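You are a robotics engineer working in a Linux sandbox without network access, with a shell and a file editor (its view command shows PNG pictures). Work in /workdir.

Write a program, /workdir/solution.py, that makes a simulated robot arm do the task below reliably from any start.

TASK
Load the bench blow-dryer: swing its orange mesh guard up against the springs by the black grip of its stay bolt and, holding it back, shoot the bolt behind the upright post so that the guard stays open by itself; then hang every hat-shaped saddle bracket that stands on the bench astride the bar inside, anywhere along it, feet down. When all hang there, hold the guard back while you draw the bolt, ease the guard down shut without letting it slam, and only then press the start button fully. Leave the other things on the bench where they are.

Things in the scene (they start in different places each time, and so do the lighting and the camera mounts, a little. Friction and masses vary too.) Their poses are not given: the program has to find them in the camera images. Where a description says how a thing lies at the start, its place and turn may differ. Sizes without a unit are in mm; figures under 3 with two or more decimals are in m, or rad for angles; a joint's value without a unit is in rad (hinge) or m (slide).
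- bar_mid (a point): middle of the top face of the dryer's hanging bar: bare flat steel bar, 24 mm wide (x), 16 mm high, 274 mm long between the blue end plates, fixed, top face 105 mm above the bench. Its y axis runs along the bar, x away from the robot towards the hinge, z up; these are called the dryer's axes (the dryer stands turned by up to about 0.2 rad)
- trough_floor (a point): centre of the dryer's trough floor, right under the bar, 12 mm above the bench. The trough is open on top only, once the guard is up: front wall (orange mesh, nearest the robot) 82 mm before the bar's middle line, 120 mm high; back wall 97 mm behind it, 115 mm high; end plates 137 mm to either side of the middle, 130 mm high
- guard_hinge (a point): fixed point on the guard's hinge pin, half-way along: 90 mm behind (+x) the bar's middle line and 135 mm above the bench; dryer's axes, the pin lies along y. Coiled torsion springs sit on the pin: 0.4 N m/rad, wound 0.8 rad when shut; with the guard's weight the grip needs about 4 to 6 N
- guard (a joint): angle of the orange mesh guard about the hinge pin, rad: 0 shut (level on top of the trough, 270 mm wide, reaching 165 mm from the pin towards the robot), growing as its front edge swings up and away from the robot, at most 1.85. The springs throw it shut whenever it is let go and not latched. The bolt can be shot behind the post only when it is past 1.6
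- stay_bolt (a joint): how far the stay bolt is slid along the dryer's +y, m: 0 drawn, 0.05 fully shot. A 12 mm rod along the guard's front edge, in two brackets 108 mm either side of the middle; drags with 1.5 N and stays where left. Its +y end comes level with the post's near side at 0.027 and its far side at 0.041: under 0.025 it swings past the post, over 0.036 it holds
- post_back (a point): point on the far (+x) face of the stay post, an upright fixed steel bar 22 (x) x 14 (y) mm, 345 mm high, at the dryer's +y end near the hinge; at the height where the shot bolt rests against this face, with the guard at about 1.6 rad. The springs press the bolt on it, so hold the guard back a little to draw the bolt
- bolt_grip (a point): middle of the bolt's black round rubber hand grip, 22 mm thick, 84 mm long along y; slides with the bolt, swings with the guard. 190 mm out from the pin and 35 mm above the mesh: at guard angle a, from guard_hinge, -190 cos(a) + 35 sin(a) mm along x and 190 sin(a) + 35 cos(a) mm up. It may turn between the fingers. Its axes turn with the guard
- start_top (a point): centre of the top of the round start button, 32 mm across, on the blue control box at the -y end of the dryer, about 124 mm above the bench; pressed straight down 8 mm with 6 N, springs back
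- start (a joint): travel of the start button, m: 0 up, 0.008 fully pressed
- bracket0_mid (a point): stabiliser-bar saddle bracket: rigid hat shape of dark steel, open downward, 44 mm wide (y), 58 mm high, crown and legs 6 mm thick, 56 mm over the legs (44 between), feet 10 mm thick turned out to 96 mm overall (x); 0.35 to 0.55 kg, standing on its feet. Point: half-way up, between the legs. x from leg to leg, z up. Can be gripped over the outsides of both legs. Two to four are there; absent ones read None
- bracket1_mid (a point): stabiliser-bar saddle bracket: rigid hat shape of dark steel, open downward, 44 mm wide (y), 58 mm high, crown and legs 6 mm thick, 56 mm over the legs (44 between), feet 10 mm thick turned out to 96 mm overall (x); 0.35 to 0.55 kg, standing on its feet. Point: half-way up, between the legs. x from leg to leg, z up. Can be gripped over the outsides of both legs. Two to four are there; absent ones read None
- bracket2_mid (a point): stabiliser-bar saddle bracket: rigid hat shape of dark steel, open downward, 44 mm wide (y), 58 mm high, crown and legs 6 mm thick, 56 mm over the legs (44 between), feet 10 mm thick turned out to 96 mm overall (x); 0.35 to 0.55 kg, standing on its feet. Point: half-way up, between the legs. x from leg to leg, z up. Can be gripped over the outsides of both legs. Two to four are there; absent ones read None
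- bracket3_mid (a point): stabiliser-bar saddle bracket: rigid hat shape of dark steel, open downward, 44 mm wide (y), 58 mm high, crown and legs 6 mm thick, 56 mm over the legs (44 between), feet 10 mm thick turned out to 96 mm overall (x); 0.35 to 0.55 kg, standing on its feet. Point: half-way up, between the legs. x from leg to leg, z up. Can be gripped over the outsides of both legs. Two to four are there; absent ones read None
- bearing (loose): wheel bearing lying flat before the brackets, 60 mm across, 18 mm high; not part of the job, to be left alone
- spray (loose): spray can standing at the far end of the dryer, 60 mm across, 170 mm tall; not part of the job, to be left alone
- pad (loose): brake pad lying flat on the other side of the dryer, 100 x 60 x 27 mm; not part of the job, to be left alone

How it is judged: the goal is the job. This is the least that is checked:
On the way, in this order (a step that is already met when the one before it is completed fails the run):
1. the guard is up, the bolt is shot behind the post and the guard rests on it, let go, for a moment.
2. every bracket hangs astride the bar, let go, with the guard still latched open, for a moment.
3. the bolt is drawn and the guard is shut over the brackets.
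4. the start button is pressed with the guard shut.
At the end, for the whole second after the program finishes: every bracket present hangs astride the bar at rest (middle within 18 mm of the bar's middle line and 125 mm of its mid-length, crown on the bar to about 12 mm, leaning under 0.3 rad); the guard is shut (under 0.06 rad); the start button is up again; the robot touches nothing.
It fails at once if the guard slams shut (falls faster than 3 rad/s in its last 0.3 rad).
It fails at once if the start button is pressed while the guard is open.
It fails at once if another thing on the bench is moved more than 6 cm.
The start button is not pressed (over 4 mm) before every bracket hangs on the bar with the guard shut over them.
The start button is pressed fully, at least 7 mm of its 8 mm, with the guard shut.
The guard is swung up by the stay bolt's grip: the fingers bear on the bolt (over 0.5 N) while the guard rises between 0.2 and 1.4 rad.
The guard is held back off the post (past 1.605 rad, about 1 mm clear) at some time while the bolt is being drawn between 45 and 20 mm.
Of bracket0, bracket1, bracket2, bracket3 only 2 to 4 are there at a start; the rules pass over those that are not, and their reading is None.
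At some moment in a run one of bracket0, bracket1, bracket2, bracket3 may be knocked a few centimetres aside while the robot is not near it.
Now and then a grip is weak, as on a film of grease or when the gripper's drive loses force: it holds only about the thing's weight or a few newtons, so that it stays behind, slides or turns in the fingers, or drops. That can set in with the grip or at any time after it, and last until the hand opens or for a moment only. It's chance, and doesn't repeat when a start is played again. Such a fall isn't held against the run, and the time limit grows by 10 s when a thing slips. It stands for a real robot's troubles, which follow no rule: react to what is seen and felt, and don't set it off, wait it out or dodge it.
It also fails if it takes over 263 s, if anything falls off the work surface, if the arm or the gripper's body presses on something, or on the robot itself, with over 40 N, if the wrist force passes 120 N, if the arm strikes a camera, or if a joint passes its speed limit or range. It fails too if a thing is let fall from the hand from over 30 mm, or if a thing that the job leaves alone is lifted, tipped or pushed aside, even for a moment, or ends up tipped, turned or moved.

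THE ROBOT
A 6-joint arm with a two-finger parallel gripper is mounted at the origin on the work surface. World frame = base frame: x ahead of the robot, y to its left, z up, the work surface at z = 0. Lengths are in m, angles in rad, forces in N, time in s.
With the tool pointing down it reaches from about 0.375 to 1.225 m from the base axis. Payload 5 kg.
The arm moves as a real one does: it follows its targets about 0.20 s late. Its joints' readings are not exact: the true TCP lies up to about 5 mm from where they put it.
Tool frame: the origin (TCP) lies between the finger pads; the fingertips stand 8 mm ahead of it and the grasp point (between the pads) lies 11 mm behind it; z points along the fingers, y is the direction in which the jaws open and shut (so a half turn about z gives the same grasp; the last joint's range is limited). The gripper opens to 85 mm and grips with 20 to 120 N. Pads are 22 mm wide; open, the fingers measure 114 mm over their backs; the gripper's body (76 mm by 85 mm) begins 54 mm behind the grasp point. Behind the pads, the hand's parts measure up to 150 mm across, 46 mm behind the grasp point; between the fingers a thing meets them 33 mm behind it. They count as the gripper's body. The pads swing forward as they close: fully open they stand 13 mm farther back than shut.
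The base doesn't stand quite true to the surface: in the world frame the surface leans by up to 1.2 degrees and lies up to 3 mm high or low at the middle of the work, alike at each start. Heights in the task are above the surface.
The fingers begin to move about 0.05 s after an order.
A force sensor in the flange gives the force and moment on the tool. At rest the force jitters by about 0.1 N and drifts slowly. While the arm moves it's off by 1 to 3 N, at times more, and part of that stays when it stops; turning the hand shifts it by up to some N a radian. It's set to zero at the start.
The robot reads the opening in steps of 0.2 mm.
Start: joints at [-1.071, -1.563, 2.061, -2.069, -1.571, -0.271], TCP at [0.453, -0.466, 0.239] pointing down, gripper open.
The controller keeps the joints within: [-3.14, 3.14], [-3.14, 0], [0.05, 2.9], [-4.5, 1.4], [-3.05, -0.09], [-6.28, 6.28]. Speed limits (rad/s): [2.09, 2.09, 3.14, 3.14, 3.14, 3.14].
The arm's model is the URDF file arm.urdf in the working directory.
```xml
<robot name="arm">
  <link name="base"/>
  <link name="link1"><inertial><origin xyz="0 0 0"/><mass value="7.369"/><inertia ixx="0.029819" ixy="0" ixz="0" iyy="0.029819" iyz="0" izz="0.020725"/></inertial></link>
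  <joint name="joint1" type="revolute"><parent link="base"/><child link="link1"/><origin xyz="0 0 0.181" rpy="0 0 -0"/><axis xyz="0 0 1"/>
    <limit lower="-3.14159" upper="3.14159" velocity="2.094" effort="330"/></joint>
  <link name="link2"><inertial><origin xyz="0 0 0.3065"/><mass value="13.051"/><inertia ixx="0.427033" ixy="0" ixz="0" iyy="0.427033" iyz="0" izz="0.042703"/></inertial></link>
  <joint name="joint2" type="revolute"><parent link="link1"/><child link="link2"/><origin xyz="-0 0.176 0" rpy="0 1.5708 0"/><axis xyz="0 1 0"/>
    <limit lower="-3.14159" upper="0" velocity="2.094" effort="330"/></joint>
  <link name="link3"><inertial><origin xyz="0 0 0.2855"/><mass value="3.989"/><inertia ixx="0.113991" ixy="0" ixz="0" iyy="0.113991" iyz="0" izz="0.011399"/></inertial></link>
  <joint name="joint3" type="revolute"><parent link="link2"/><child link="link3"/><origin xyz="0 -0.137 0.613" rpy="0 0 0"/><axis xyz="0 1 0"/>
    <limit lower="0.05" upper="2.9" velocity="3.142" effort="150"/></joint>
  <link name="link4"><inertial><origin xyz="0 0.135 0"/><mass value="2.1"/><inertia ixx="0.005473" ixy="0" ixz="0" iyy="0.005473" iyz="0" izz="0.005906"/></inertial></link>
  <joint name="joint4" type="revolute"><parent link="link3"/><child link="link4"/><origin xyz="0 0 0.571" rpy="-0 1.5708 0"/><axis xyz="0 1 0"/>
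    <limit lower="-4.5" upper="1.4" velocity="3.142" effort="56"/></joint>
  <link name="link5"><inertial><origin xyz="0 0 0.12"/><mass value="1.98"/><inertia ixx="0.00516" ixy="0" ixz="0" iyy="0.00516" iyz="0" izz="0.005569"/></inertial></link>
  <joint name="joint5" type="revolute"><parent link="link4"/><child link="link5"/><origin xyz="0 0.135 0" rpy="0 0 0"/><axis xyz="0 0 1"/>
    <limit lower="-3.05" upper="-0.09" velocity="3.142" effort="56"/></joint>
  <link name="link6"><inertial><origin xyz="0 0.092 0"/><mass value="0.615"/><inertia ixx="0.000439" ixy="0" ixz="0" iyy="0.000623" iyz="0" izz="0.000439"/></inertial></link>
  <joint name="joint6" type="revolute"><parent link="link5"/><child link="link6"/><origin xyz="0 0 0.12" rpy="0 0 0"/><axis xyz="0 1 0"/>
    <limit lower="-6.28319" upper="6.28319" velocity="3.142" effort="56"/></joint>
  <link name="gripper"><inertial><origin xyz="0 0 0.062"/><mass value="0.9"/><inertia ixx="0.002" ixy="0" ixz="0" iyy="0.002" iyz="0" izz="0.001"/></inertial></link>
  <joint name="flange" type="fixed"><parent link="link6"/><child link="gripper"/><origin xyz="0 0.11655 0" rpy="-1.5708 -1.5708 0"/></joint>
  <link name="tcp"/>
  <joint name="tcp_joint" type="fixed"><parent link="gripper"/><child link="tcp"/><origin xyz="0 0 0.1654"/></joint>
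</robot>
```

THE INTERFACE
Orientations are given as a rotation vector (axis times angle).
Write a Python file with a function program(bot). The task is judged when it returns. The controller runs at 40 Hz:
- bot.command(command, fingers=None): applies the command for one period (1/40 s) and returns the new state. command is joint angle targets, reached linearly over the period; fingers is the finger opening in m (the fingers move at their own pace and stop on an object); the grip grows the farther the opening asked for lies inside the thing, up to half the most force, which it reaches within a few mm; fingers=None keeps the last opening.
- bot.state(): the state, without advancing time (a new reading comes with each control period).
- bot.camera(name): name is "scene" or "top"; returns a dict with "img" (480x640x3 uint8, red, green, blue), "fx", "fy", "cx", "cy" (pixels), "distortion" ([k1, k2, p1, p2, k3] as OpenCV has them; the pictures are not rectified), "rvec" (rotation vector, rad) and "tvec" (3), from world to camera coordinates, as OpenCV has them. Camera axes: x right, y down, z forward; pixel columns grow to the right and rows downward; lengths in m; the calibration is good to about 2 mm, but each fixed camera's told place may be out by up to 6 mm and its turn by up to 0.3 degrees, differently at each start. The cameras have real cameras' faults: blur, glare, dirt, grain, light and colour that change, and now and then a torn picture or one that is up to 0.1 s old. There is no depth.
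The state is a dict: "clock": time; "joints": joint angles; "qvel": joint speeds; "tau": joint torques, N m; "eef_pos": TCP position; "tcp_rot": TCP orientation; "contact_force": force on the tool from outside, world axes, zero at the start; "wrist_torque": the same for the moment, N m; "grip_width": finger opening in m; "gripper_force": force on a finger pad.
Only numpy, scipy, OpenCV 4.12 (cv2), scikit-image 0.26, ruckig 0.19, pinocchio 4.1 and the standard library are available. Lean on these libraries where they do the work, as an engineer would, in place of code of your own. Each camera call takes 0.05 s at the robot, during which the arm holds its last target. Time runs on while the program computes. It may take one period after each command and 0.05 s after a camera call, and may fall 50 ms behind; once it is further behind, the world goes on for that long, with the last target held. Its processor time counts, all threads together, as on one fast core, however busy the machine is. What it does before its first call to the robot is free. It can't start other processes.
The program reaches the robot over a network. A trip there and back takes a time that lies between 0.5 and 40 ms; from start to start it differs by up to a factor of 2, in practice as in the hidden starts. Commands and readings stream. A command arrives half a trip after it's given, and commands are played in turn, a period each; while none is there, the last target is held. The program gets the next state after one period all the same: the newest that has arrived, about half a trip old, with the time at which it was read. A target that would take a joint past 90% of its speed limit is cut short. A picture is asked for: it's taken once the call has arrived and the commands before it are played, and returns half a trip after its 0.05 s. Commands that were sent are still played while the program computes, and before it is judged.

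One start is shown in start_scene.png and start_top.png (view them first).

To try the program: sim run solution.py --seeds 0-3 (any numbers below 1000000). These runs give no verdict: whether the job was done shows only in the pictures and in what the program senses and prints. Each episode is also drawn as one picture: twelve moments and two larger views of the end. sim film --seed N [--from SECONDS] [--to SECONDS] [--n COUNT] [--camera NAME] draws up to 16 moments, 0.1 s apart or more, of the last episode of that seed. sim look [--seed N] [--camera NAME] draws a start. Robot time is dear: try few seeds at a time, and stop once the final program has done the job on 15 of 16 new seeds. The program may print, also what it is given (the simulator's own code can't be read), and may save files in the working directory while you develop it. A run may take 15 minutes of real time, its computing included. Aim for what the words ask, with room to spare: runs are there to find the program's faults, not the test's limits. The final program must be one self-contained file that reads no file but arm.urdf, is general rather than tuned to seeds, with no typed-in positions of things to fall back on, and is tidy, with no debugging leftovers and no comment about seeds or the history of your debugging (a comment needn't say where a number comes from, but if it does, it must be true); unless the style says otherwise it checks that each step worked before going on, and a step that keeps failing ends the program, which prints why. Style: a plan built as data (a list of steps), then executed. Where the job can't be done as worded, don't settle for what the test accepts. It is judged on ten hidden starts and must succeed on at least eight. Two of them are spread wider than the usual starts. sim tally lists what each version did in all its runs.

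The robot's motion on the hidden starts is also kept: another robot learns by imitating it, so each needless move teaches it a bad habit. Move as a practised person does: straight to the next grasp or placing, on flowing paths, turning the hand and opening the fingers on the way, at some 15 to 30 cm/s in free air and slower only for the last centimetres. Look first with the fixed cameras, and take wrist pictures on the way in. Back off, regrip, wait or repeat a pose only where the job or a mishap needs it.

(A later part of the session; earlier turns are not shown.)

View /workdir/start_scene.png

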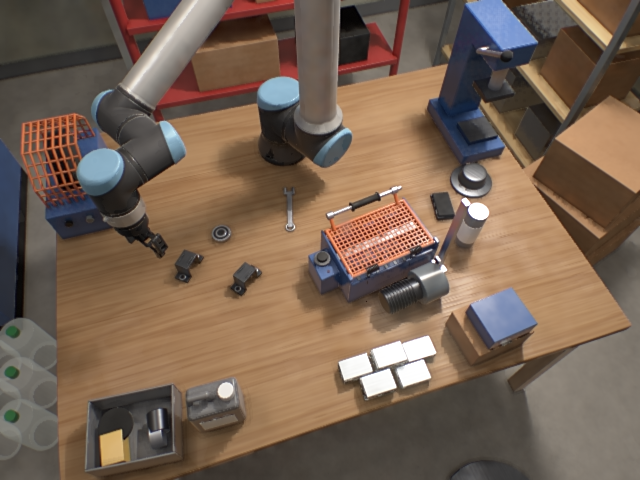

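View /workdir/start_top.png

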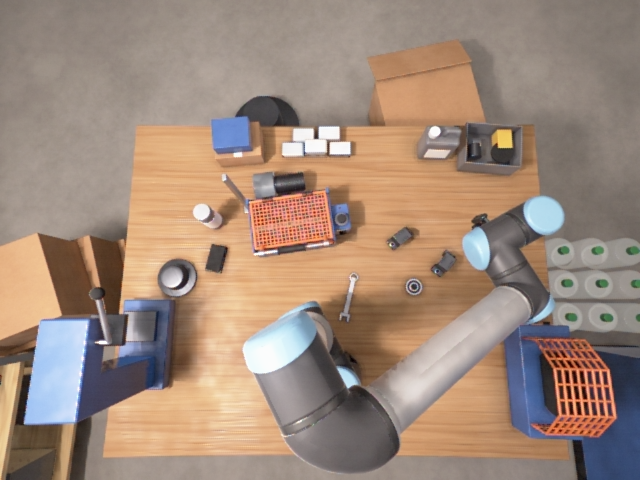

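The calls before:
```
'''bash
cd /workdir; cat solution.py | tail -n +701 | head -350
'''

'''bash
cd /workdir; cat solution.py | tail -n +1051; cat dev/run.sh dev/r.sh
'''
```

```text
        arm = body(np.array(self.arm.state["joints"]))
        views = [View([self.arm.bot.camera(name) for _ in range(frames)], arm) for name in cameras]
        for view, shift in zip(views, self.shifts):
            view.eye[:2] += shift
        return views

    def correct(self, dx):
        """Touch has shown the dryer to be dx farther along its x axis than was thought."""
        shift = dx * self.dryer.axes[:2, 0]
        self.dryer = Place(*(self.dryer.xy + shift), self.dryer.yaw)
        self.shifts += shift

    def pose(self, local, pitch=0.0, near=None):
        """A pose given in the dryer's axes."""
        near = self.arm.pose[3] if near is None else near
        return make_pose(self.dryer.world(local), self.dryer.yaw, pitch, near=near)

    def obstacles(self, but=None):
        hung = [part + (0, y, SEAT_RISE) for y in SLOTS if y not in self.free_slots for part in HAT]
        return [(self.dryer, OPEN_DRYER + hung)] + [(b.place, HAT) for b in self.brackets if b is not but]


def survey(job):
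    views = job.look(3)
    found = find_dryer(views)
    if found is None:
        raise Mishap("the dryer is not seen", SURVEY)
    job.dryer, job.shifts = found
    for view, shift in zip(views, job.shifts):
        view.eye[:2] += shift
    job.first_view = views[0], job.shifts[0].copy()
    job.search = job.arm.meanwhile(find_brackets(views, job.dryer))


# The guard. A clamped grip would fight the hinge, so while the guard swings the grip lies loosely between
# the fingers. The hand is pitched so that one finger bears the springs' pull, which needs no friction.

ROD_OPENING, ROD_CRADLE, ROD_CLAMP = 0.060, 0.0245, 0.0195
PITCH_SHUT, PITCH_OPEN = 0.55, -0.35
# How far the hand is drawn back from the grip, by guard angle. Near the bottom the rubber would wedge on
# the finger if it had to slide inwards, so it slides towards the fingertip both rising and falling.
RISING = (0.0, 0.45, 0.9, 1.5), (-0.008, 0.004, 0.004, 0.0)
FALLING = (0.0, 0.5, 1.5), (-0.002, -0.004, 0.0)
DOWN = np.array([0, 0, -1.0])


def on_grip(job, angle, slide=RISING):
    pitch = np.interp(angle, (0.5, ON_POST), (PITCH_SHUT, PITCH_OPEN))
    return backed(job.pose(grip_point(angle, job.grip_y), pitch), np.interp(angle, *slide))


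def swing(job, legs, watch=lambda: None):
    """Take the grip round the hinge through legs of (guard angle, speed), yielding to radial forces."""
    arm = job.arm
    slide = RISING if legs[-1][0] > job.guard else FALLING
    vias = [Via(on_grip(job, job.guard, slide), 0.05, 0.001)]
    for end, speed in legs:
        angles = np.linspace(job.guard, end, 2 + int(abs(end - job.guard) / 0.07))[1:]
        vias += [Via(on_grip(job, angle, slide), speed, 0.02) for angle in angles]
        job.guard = end

    def give():
        out = job.dryer.axes @ ((job.dryer.local(arm.point) - HINGE) * (1, 0, 1))
        out /= np.linalg.norm(out)
        push = arm.force @ out
        return out * np.clip(0.0003 * (push - np.clip(push, -10, 10)), -0.02, 0.02)

    if arm.move(vias, watch, give, bump=45) == "bump":
        raise Failed("the guard is jammed")


def take_grip(job, angle):
    arm = job.arm
    target = on_grip(job, angle)
    vias = [Via(backed(target, 0.07), FAST, 0.045), Via(target, NEAR)]
    if angle == ON_POST and arm.pose[2] < 0.3:     # up in front of the open guard and over it
        y = job.dryer.local(arm.pose[:3])[1]
        vias[:0] = [Via(at_height(arm.pose, 0.2), FAST, 0.06),
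                    Via(job.pose((HANG_X, (y + job.grip_y) / 2, 0.41)), FAST, 0.075)]

    def narrow():
        if arm.point[2] > 0.16:
            arm.opening = ROD_OPENING

    arm.wait_until_open()
    if arm.move(vias, narrow):
        raise Failed("the hand met something on its way to the bolt's grip")
    arm.settle(0.004)
    jaw, rest = rotation(target)[:, 1], arm.force
    if not arm.grasp(ROD_CLAMP, 10):
        raise Mishap("the fingers missed the bolt's grip", BACK_OFF, Step("take the grip", take_grip, (angle,)))
    job.guard = angle
    if angle == 0:      # the grip cannot move sideways, so it has pushed the hand into line
        arm.wait(0.1)
        push = (arm.force - rest) @ jaw
        offset = (arm.point - target[:3]) @ jaw + np.sign(push) * max(0, arm.width - ROD_WIDTH) / 2
        job.correct(offset / (jaw @ job.dryer.axes[:, 0]))


def back_off(job):
    job.arm.release(ROD_OPENING)
    job.arm.wait_until_open()
    job.arm.move([Via(backed(job.arm.pose, 0.07), 0.2)])


def swing_up(job):
    job.arm.opening = ROD_CRADLE
    swing(job, [(0.35, 0.12), (HELD_BACK, 0.28)])
    if not job.arm.grasp(ROD_CLAMP, 15):
        raise Mishap("the guard got away", BACK_OFF, *OPEN_GUARD)


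def hold_back(job):
    swing(job, [(HELD_BACK, NEAR)])


def push_bolt(job, sign, free, reach):
    """Push the bolt, briskly over the distance that is sure to be free; True if its stop is felt."""
    arm, start = job.arm, job.arm.pose
    along = sign * job.dryer.axes[:, 1]
    stop = arm.feel(along, 6.0, lambda: (arm.point - start[:3]) @ along >= free / 2 - 0.001)
    vias = [Via(shifted(start, along * free), NEAR), Via(shifted(start, along * reach), 0.022)]
    event = arm.move(vias, stop, bump=45)
    job.grip_y += (arm.pose - start)[:3] @ job.dryer.axes[:, 1]
    return event is not None


def regrip(job, y=None):
    """Take a new hold on the grip, at another place along it if given, while the guard leans on a finger."""
    arm = job.arm
    arm.release(ROD_CRADLE + 0.01)
    arm.wait(0.3)
    if y is not None:
        arm.move([Via(shifted(arm.pose, (y - job.grip_y) * job.dryer.axes[:, 1]), 0.04)], bump=15)
        job.grip_y = job.dryer.local(arm.pose[:3])[1]
    if not arm.grasp(ROD_CLAMP, 15):
        raise Failed("the bolt's grip is no longer between the fingers")


def slide_bolt(job, sign, free):
    y = job.grip_y
    if push_bolt(job, sign, free, BOLT_TRAVEL + 0.006):
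        return
    print("         the grip slid in the fingers")
    regrip(job)
    if not push_bolt(job, sign, 0.0, 0.02):
        raise Mishap("the bolt's stop is not felt", Step("take a new hold", regrip, (y,)),
                     Step("slide the bolt again", slide_bolt, (sign, 0.0)))


def rest_on_post(job):
    """Ease the guard forward until the post is felt. This also tells exactly where the bar is."""
    arm, start = job.arm, job.arm.pose
    forwards = -job.dryer.axes[:, 0]

    def at(angle):
        return shifted(start, job.dryer.axes @ (grip_point(angle, -0.0007) - grip_point(HELD_BACK, 0)))

    post = arm.feel(forwards, 7.0, lambda: (arm.point - start[:3]) @ forwards > 0.004)
    if not arm.move([Via(at(ON_POST + 0.035), 0.05), Via(at(ON_POST - 0.05), TOUCH)], post, bump=45):
        job.guard = ON_POST - 0.05
        raise Mishap("the bolt is not behind the post", HOLD_BACK, Step("take a new hold", regrip, (GRIP_Y,)), *LATCH)
    error = job.dryer.local(arm.pose[:3]) - grip_point(ON_POST, job.grip_y)
    job.correct(error[0] + error[2] * np.tan(PITCH_OPEN))
    job.guard = ON_POST


def let_go(job):
    job.arm.release(ROD_OPENING)


def ease_shut(job):
    arm, start = job.arm, job.arm.point
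    forwards = -job.dryer.axes[:, 0]
    post = arm.feel(forwards, 12.0, lambda: (arm.point - start) @ forwards > 0.005)
    rim = arm.feel(DOWN, 8.0, lambda: arm.point[2] < grip_point(0.05, 0)[2])
    arm.opening = ROD_CRADLE
    legs = [(ON_POST - 0.04, 0.04), (0.3, 0.28), (0.02, NEAR), (-0.06, 0.015)]
    swing(job, legs, lambda: post() if (arm.point - start) @ forwards < 0.03 else rim())
    height = arm.pose[2] - grip_point(0, 0)[2]
    if height > 0.1:
        job.guard = ON_POST
        raise Mishap("the bolt is still behind the post", HOLD_BACK,
                     Step("take a new hold", regrip, (GRIP_Y + BOLT_TRAVEL,)), *UNLATCH)
    if height > 0.006:
        raise Failed("something keeps the guard from shutting")


def press_start(job):
    arm = job.arm
    above = job.pose(BUTTON + (0, 0, FINGERTIP + 0.08))
    top = BUTTON[2] + FINGERTIP
    bottom = top - BUTTON_TRAVEL
    vias = [Via(above, FAST, 0.05), Via(at_height(above, top + 0.002), NEAR),
            Via(at_height(above, bottom + 0.003), 0.03), Via(at_height(above, bottom - 0.007), 0.007)]
    if arm.opening > 0:
        vias.insert(0, Via(backed(arm.pose, 0.075), 0.2, 0.045))
    start = arm.point
    stop = arm.feel(DOWN, 13.0, lambda: arm.point[2] < top + 0.006)

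    def watch():
        if np.linalg.norm(arm.point - start) > 0.045:
            arm.opening = 0.0
        return stop()

    arm.wait_until_open()
    event = arm.move(vias, watch)
    pressed = event == "touch" and abs(arm.pose[2] - bottom) < 0.005
    arm.wait(0.15)
    arm.move([Via(at_height(arm.pose, top + 0.05), 0.2)], bump=np.inf)
    arm.settle()
    if not pressed:
        raise Mishap("the button's stop is not felt where it should be", PRESS)


# The brackets.

LYING_Z, GRASP_Z = 0.026, 0.039                                 # heights of the grasp point: on a bracket,
LOW_Z, LIFT_Z, EMPTY_Z, CARRY_Z = 0.11, 0.15, 0.185, 0.21       # over the bench and over the dryer
HANG_X = -0.003         # a little off the bar's middle, which leaves the hand room at the open guard
BRACKET_OPENING, BRACKET_CLAMP, BRACKET_EASED, BRACKET_RELEASE = 0.085, 0.048, 0.0555, 0.074
FIRM = 50.0             # least pad force of a sound grip on a bracket
LEANS = (0.0, 0.2, -0.2, 0.35, -0.35, 0.5, -0.5, 0.65, -0.65)
DETOURS = (     # ways round the open guard's edge, from the trough outwards
    [], [(HANG_X, -0.16)], [(HANG_X, -0.22)], [(HANG_X, -0.27)],
    [(HANG_X, -0.25), (0.17, -0.27)], [(HANG_X, -0.3), (0.2, -0.32)],
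)


def detour(job, inner, outer, corners, z):
    """Vias from a pose at the dryer to one over the bench. The hand turns after the first corner."""
    points = np.array([job.dryer.world((x, y, z)) for x, y in corners] + [outer[:3]])
    along = np.r_[0, np.cumsum(np.linalg.norm(np.diff(points, axis=0), axis=1))]
    return [Via(np.r_[point, inner[3:] + (outer - inner)[3:] * s / along[-1]], FAST, 0.09)
            for point, s in zip(points[:-1], along)]


def paths_to(job, outer):
    """Ways for the empty hand from where it is to a pose over the bench, without that last pose."""
    pose = job.arm.pose
    x, y, z = job.dryer.local(pose[:3])
    if x > 0.1 and y > -0.1 and z > 0.3:    # at the bolt's grip
        inner = backed(pose, 0.075)
        ways = [detour(job, inner, outer, corners, 0.39) for corners in ([], [(x, -0.18)], [(x + 0.04, -0.3)])]
    elif y > -0.2 and x < 0.08:             # in front of the open guard
        inner = at_height(pose, max(z, EMPTY_Z))
        ways = [detour(job, inner, outer, corners, EMPTY_Z) for corners in DETOURS]
    else:
        inner = at_height(pose, max(z, LIFT_Z))
        ways = [[]] + [detour(job, inner, outer, [corner], EMPTY_Z) for corner in DETOURS[-1]]
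    return [[Via(inner, FAST, 0.05)] + way for way in ways]


def plan_reach(job, grasp, obstacles, enough, gently):
    """The way down to a grasp, and its clearance. Gently: slow where a finger might land on the bracket."""
    outer = at_height(grasp, 0.165)
    down = [Via(outer, FAST, 0.08), Via(shifted(grasp, (0, 0, 0.035)), 0.2),
            Via(shifted(grasp, (0, 0, 0.017)), TOUCH if gently else NEAR), Via(grasp, NEAR)]
    return choose_path([way + down for way in paths_to(job, outer)], job.arm.pose, job.arm.q, obstacles, enough)


def paths_to_bar(job, grasp, seat):
    inner = at_height(seat, CARRY_Z)
    down = [Via(inner, FAST, 0.05), Via(at_height(seat, seat[2] + 0.06), 0.2),
            Via(at_height(seat, seat[2] + 0.005), NEAR)]
    for z in (LOW_Z, LIFT_Z, CARRY_Z):
        outer = at_height(grasp, z)
        up = [Via(at_height(grasp, grasp[2] + 0.015), NEAR), Via(outer, FAST, z - 0.07)]
        for corners in DETOURS:
            yield up + detour(job, inner, outer, corners, CARRY_Z)[::-1] + down


def plan_carry(job, bracket, grasp, enough=ROOM):
    """The slot, the pose there and the way to it, for a bracket held in this grasp; and the clearance."""
    q, obstacles = inverse(grasp, job.arm.q), job.obstacles(bracket)
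    seats = []
    for slot in job.free_slots:
        seat = job.pose((HANG_X, slot, grasp[2] + SEAT_RISE), near=grasp[3])
        seat[5] = grasp[5]
        seats += [(slot, seat), (slot, seat + (0, 0, 0, np.pi * np.sign(grasp[3] - seat[3]), 0, 0))]
    (slot, seat), _ = roomiest(seats, lambda option: clearance([option[1]], q, obstacles))
    vias, gap = choose_path(paths_to_bar(job, grasp, seat), grasp, q, obstacles, enough, loaded=True)
    return (slot, seat, vias), gap


def plan_bracket(job, bracket):
    """The way to the most upright grasp that leaves the arm room, and the plan for carrying on from it."""
    arm, obstacles, place = job.arm, job.obstacles(bracket), bracket.place
    grasps = [make_pose((place.x, place.y, GRASP_Z + 0.008 * abs(lean)), place.yaw, 0.0, lean, arm.pose[3])
              for lean in LEANS]
    room = [min(ROOM, clearance([g, at_height(g, 0.09), at_height(g, LIFT_Z)], arm.q, obstacles)) for g in grasps]
    room = np.minimum(room, clearance([arm.pose], arm.q, obstacles))
    cost = 0.006 * np.abs(LEANS)
    best, most = None, -0.012
    for i in np.argsort(cost - room, kind="stable"):
        if room[i] - cost[i] < most + 0.002:
            break
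        grasp = grasps[i]
        fetch, fetch_gap = plan_reach(job, grasp, obstacles, room[i], bracket.doubtful)
        carry, carry_gap = plan_carry(job, bracket, grasp, room[i])
        if min(fetch_gap, carry_gap) - cost[i] > most:
            best, most = (fetch, carry), min(fetch_gap, carry_gap) - cost[i]
    if best is None:
        raise Failed("there is no room to take a bracket")
    return best


def relocate(job, bracket, views):
    """Find a bracket that is not where it was. If it is not found either, it will be reached for gently."""
    others = [b.place.xy for b in job.brackets if b is not bracket]
    for seen in Task(find_brackets(views, job.dryer, bracket.place.xy, (0.12, 0.12))).result():
        if all(np.linalg.norm(seen.place.xy - xy) > 0.03 for xy in others):
            print(f"         a bracket has moved by {np.linalg.norm(seen.place.xy - bracket.place.xy):.3f} m")
            bracket.place, bracket.view, bracket.doubtful = seen.place, views[0], False
            return
    bracket.doubtful = True


def recheck(job, view):
    """Follow any bracket that has been knocked aside, and forget faint sightings that are gone."""
    moved = [b for b in job.brackets if not still_there(b.place, b.view, view)]
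    if moved:
        views = job.look(2)
        for bracket in moved:
            relocate(job, bracket, views)
        job.brackets = [b for b in job.brackets if not b.doubtful or b.score > CLEARLY_SEEN]


def overlooked(views, dryer, known):
    found = yield from find_brackets(views, dryer)
    return [Bracket(seen.place, views[0], seen.score) for seen in found
            if all(np.linalg.norm(seen.place.xy - xy) > 0.04 for xy in known)]


def list_brackets(job):
    """Take in the first search, and start a second for any bracket that the arm was hiding then."""
    first_view, shift_then = job.first_view
    correction = job.shifts[0] - shift_then
    found = job.search.result()
    first_view.eye[:2] += correction
    job.brackets = [Bracket(Place(*(s.place.xy + correction), s.place.yaw), first_view, s.score) for s in found]
    views = job.look(1)
    recheck(job, views[0])
    job.search = job.arm.meanwhile(overlooked(views, job.dryer, [b.place.xy for b in job.brackets]))
    del job.brackets[len(SLOTS):]
    job.free_slots = list(SLOTS if len(job.brackets) == len(SLOTS) else SLOTS[1:] + SLOTS[:1])
    return nearest_bracket(job) or [CHOOSE]


def choose_bracket(job):
```

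```text
    if job.search and (job.search.done or not job.brackets):
        job.brackets += job.search.result()[:len(job.free_slots) - len(job.brackets)]
        job.search = None
    if job.brackets:
        recheck(job, job.look(1, CAMERAS[:1])[0])
    if not job.brackets and len(SLOTS) - len(job.free_slots) < 2:
        raise Failed("fewer than two brackets were found")
    return nearest_bracket(job)


def nearest_bracket(job):
    """The step that picks up the bracket nearest the guard's edge, which clears the way for the rest."""
    edge = job.dryer.world((0.15, -0.14, 0))[:2]
    order = sorted(job.brackets, key=lambda b: (b.doubtful, np.linalg.norm(b.place.xy - edge)))
    return [Step("pick up a bracket", pick, (bracket,)) for bracket in order[:1]]


def pick(job, bracket):
    arm = job.arm
    fetch, carry = plan_bracket(job, bracket)
    start, glance = arm.point, []

    def watch():
        if np.linalg.norm(arm.point - start) > 0.15 or job.dryer.local(arm.point)[1] < -0.17:
            arm.opening = BRACKET_OPENING
        far_start = np.linalg.norm(start[:2] - bracket.place.xy) > 0.25
        if far_start and not glance and np.linalg.norm(arm.pose[:2] - bracket.place.xy) < 0.11:
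            glance.extend(job.look(1, CAMERAS[:1]))
            if not bracket.doubtful and not still_there(bracket.place, bracket.view, glance[0]):
                return "moved"
        return None

    arm.wait_until_open()
    event = arm.move(fetch, watch, bump=15)
    if event == "moved":
        relocate(job, bracket, glance)
        raise Mishap("the bracket is not where it was", Step("pick up a bracket", pick, (bracket,)))
    if event:
        raise Mishap("the hand met something", look_again(bracket))
    clamp_bracket(job, bracket)
    return [Step("hang it on the bar", hang, (bracket, *carry))]


def clamp_bracket(job, bracket):
    arm = job.arm
    arm.settle(0.004)
    if not arm.grasp(BRACKET_CLAMP, FIRM) or abs(arm.width - BRACKET_WIDTH) > 0.005:
        raise Mishap("the fingers did not close on a bracket's legs", look_again(bracket))
    bracket.score = 1.0


def hang(job, bracket, slot, seat, vias):
    arm, start = job.arm, job.arm.pose
    pad_force, trail = deque([FIRM], maxlen=5), deque([arm.point], maxlen=3)

    def over_seat(height):
        return np.linalg.norm(arm.point[:2] - seat[:2]) < 0.006 and arm.point[2] < seat[2] + height

    bar = arm.feel(DOWN, 7.5, lambda: over_seat(0.075))

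    def watch():
        pad_force.append(arm.state["gripper_force"])
        trail.append(arm.point)
        if not arm.holding:
            arm.opening = BRACKET_OPENING
            return "touch" if over_seat(0.1) else "lost"    # the fingers must not follow it down
        nearer_start = np.linalg.norm(arm.pose[:3] - start[:3]) < np.linalg.norm(arm.pose[:3] - seat[:3])
        if max(pad_force) < FIRM and nearer_start and start[2] < seat[2] - 0.02:
            return "weak"
        if over_seat(0.085):
            arm.opening = BRACKET_EASED     # should it meet the bar early, it slides rather than jams
        return bar()

    event = arm.move(vias + [Via(at_height(seat, seat[2] - 0.008), TOUCH)], watch, bump=35)
    if event == "touch" and not over_seat(0.008):
        arm.wait(0.1)       # losing the bracket's weight feels like a touch too
    if arm.opening == BRACKET_OPENING or not arm.holding:
        x, y, _ = job.dryer.local(2 * trail[-1] - trail[0])     # about where it comes down
        on_bar = Step("feel for it on the bar", find_on_bar, (bracket, slot, seat, np.clip(y, -0.1, slot)))
        over_bar = abs(x) < 0.02 and y > -0.13
        raise Mishap("the bracket slipped out of the fingers", on_bar if over_bar else look_again(bracket))
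    if event == "touch" and arm.pose[2] < seat[2] + 0.042:     # any higher, and a foot stands on something
        return leave_hanging(job, bracket, slot)
    if event != "weak":
        job.free_slots.append(job.free_slots.pop(job.free_slots.index(slot)))
    raise Mishap("the grip is weak" if event == "weak" else "the bracket did not go down over the bar",
                 Step("set it down and grip it anew", put_back, (bracket, curve(start, vias, 0.02)[0])))


def leave_hanging(job, bracket, slot):
    job.arm.release(BRACKET_RELEASE)
    job.brackets.remove(bracket)
    job.free_slots.remove(slot)
    return [CHOOSE]


def put_back(job, bracket, path):
    """Take the bracket back along the path to where it stood, open the fingers and close them again."""
    arm, grasp = job.arm, path[0]
    if grasp[2] > SEAT_RISE + 0.02:
        raise Failed("a bracket that fell on the bar cannot be moved along it")
    here = np.linalg.norm(path[:, :3] - arm.pose[:3], axis=1).argmin()
    vias = [Via(pose, FAST if pose[2] > grasp[2] + 0.05 else 0.06, 0.01) for pose in path[:max(here, 1)][::-1]]

    def watch():
        if not arm.holding:
            return "lost" if arm.point[2] > grasp[2] + 0.05 else None
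        if arm.point[2] < grasp[2] + 0.06:
            arm.opening = BRACKET_EASED
        return None

    if not arm.holding:
        arm.release(BRACKET_OPENING)
        arm.wait_until_open()
    if arm.move(vias, watch, bump=np.inf):
        raise Mishap("the bracket slipped out of the fingers", look_again(bracket))
    arm.release(BRACKET_RELEASE)
    arm.wait_until_open()
    clamp_bracket(job, bracket)
    return [Step("hang it on the bar", hang, (bracket, *plan_carry(job, bracket, grasp)[0]))]


def find_on_bar(job, bracket, slot, seat, y):
    """A bracket dropped over the bar is likely to be astride it. Make sure, and move it to its slot."""
    arm = job.arm
    fallen = shifted(seat, job.dryer.axes @ (-HANG_X, y - slot, 0))
    arm.release(BRACKET_OPENING)
    arm.wait_until_open()
    vias = [Via(at_height(fallen, min(arm.pose[2], seat[2] + 0.05)), NEAR, 0.01), Via(fallen, 0.015)]
    askew = arm.move(vias, bump=8)
    arm.settle(0.004)
    if not arm.grasp(BRACKET_CLAMP, FIRM) or abs(arm.width - BRACKET_WIDTH) > 0.004:
        raise Failed("a dropped bracket is in the trough, but not astride the bar")
    if slot - y < 0.005 and not askew:
        return leave_hanging(job, bracket, slot)
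    vias = [Via(at_height(pose, arm.pose[2] + 0.015), NEAR, 0.008) for pose in (fallen, seat)]
    return [Step("hang it on the bar", hang, (bracket, slot, seat, vias))]


def look_again(bracket):
    return Step("look for the bracket again", find_again, (bracket,))


def find_again(job, bracket):
    """Lift the hand out of the cameras' way and search the whole bench for a bracket that got away."""
    arm = job.arm
    arm.release(BRACKET_OPENING)
    arm.wait_until_open()
    here, lookout = arm.pose[:2], at_height(arm.pose, max(arm.pose[2], 0.26))
    x, y, _ = job.dryer.local(lookout[:3])
    if x < 0.05 or y < -0.3:    # clear of the guard, so the hand can straighten up
        lookout[5] = 0.0
    arm.move([Via(at_height(arm.pose, max(arm.pose[2], LIFT_Z)), FAST, 0.04), Via(lookout)], bump=np.inf)
    arm.settle(0.01)
    views = job.look(3)
    others = [b for b in job.brackets if b is not bracket]
    for other in others:
        if not still_there(other.place, other.view, views[0]):
            relocate(job, other, views)
    found = Task(overlooked(views, job.dryer, [b.place.xy for b in others])).result()
    if found:
        seen = min(found, key=lambda b: np.linalg.norm(b.place.xy - here))
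        bracket.doubtful = np.linalg.norm(seen.place.xy - bracket.place.xy) > 0.015
        bracket.place, bracket.view = seen.place, seen.view
        return [Step("pick up a bracket", pick, (bracket,))]
    lying = find_lying(views, here)
    if lying is None and bracket.score < CLEARLY_SEEN:
        print("         there was no bracket, only something like one")
        job.brackets.remove(bracket)
        return [CHOOSE]
    if lying is None:
        raise Failed("a bracket is lost: it is not seen on the bench, on its feet or on its side")
    bracket.place, bracket.view = lying, views[0]
    raise Mishap("it lies on its side", Step("stand it up", stand_up, (bracket,)))


def plan_turn(job, bracket):
    """The ways to a lying bracket and on to a bare spot.

    Taken from its crown's side, a quarter turn about the jaws stands it up. If there is no room on that
    side, it is only moved into the open, still lying.
    """
    arm, lying, obstacles = job.arm, bracket.place, job.obstacles(bracket)
    spots = [xy for xy in bare_spots(bracket.view, lying.xy)
             if all(np.linalg.norm(xy - b.place.xy) > 0.13 for b in job.brackets if b is not bracket)]
    grasps = [make_pose(lying.world((0, GRASP_Z - 0.029, LYING_Z)), lying.yaw, 0.0, lean, arm.pose[3])
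              for lean in (-0.6, -0.45, -0.8, 0.0, 0.2, 0.4, 0.6)]
    (reach, _), gap = roomiest((plan_reach(job, grasp, obstacles, ROOM / 2, gently=True) for grasp in grasps),
                               lambda plan: plan[1], ROOM / 2)
    if gap > -0.005:
        grasp = reach[-1].pose
        crown = np.sign(np.cos(grasp[3] - lying.yaw))
        stands = grasp[5] * crown < 0
        q, lean = inverse(grasp, arm.q), grasp[5] + stands * crown * np.pi / 2
        for xy, turn in itertools.product(spots[:6], sorted(np.arange(-4, 4) * np.pi / 4, key=abs)):
            put = np.r_[xy, GRASP_Z if stands else LYING_Z, grasp[3] + turn, 0.0, lean]
            crown_way = crown * Place(0, 0, put[3]).axes[:2, 1]
            hand_way = -rotation(put)[:2, 2] if stands else crown_way
            if hand_way @ xy > 0:       # the hand is to lean towards the robot, where the bench holds nothing tall
                continue
            vias = [Via(at_height(grasp, LIFT_Z), 0.2, 0.04), Via(at_height(put, LIFT_Z), FAST, 0.04),
                    Via(shifted(put, (0, 0, 0.01)), NEAR), Via(shifted(put, (0, 0, -0.01)), TOUCH)]
            if clearance(curve(grasp, vias[:-1], 0.02)[0], q, obstacles) > min(gap, ROOM / 2) - 0.003:
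                return reach, vias
    raise Failed("there is no room to stand a fallen bracket up")


def stand_up(job, bracket):
    arm = job.arm
    reach, vias = plan_turn(job, bracket)
    arm.opening = BRACKET_OPENING
    if arm.move(reach, bump=15):
        raise Mishap("the hand met something", look_again(bracket))
    clamp_bracket(job, bracket)
    put = vias[-1].pose
    bench = arm.feel(DOWN, 7.5, lambda: np.linalg.norm(arm.point - put[:3]) < 0.05)
    arm.move(vias, lambda: bench() if arm.holding else "lost", bump=35)
    return [look_again(bracket)]


SURVEY = Step("look over the bench", survey)
BACK_OFF = Step("back off", back_off)
HOLD_BACK = Step("hold the guard back", hold_back)
LET_GO = Step("let go of the grip", let_go)
CHOOSE = Step("choose the next bracket", choose_bracket)
PRESS = Step("press start", press_start)
OPEN_GUARD = [Step("take the grip", take_grip, (0.0,)), Step("swing the guard up", swing_up)]
LATCH = [Step("shoot the bolt", slide_bolt, (1, 0.028)), Step("rest the bolt on the post", rest_on_post)]
UNLATCH = [Step("draw the bolt", slide_bolt, (-1, 0.044)), Step("ease the guard shut", ease_shut)]

PLAN = [
    SURVEY,
    *OPEN_GUARD, *LATCH, LET_GO,
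    Step("choose the first bracket", list_brackets),    # adds pick, hang and choose until none is left
    Step("take the grip", take_grip, (ON_POST,)), HOLD_BACK, *UNLATCH, LET_GO,
    PRESS,
]
MOST_MISHAPS = 5    # of one step


def program(bot):
    job, steps, mishaps = Job(bot), deque(PLAN), Counter()
    while steps:
        step = steps.popleft()
        print(f"{job.arm.state['clock']:5.1f} s  {step.name}")
        try:
            following = step.action(job, *step.args) or ()
        except Mishap as mishap:
            print(f"         {mishap}")
            following = mishap.steps
            mishaps[step.name] += 1
            if mishaps[step.name] > MOST_MISHAPS:
                print(f"stopped: '{step.name}' keeps failing")
                return
        except Failed as failure:
            print(f"stopped at '{step.name}': {failure}")
            return
        steps.extendleft(reversed(following))
    print("done")
#!/bin/bash
cd /workdir; mkdir -p dev/logs; cat solution.py dev/wrap.py > dev/logged.py
for s in "$@"; do sim run dev/logged.py --seeds $s; f=$(ls -t dev/logs/l*.pkl | head -1); mv $f dev/logs/s$s.pkl; [ -f $f.pics ] && mv $f.pics dev/logs/s$s.pics; done; true
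#!/bin/bash
/workdir/dev/run.sh "$@" | grep -v "^ *[0-9.]* s  \(let\|look over\|hold\|choose\|hang it\|take the\|swing\|shoot\|rest\|draw\|ease\|press\)\|printed\|^1 run" | sed 's/peaks (.*): //'
```

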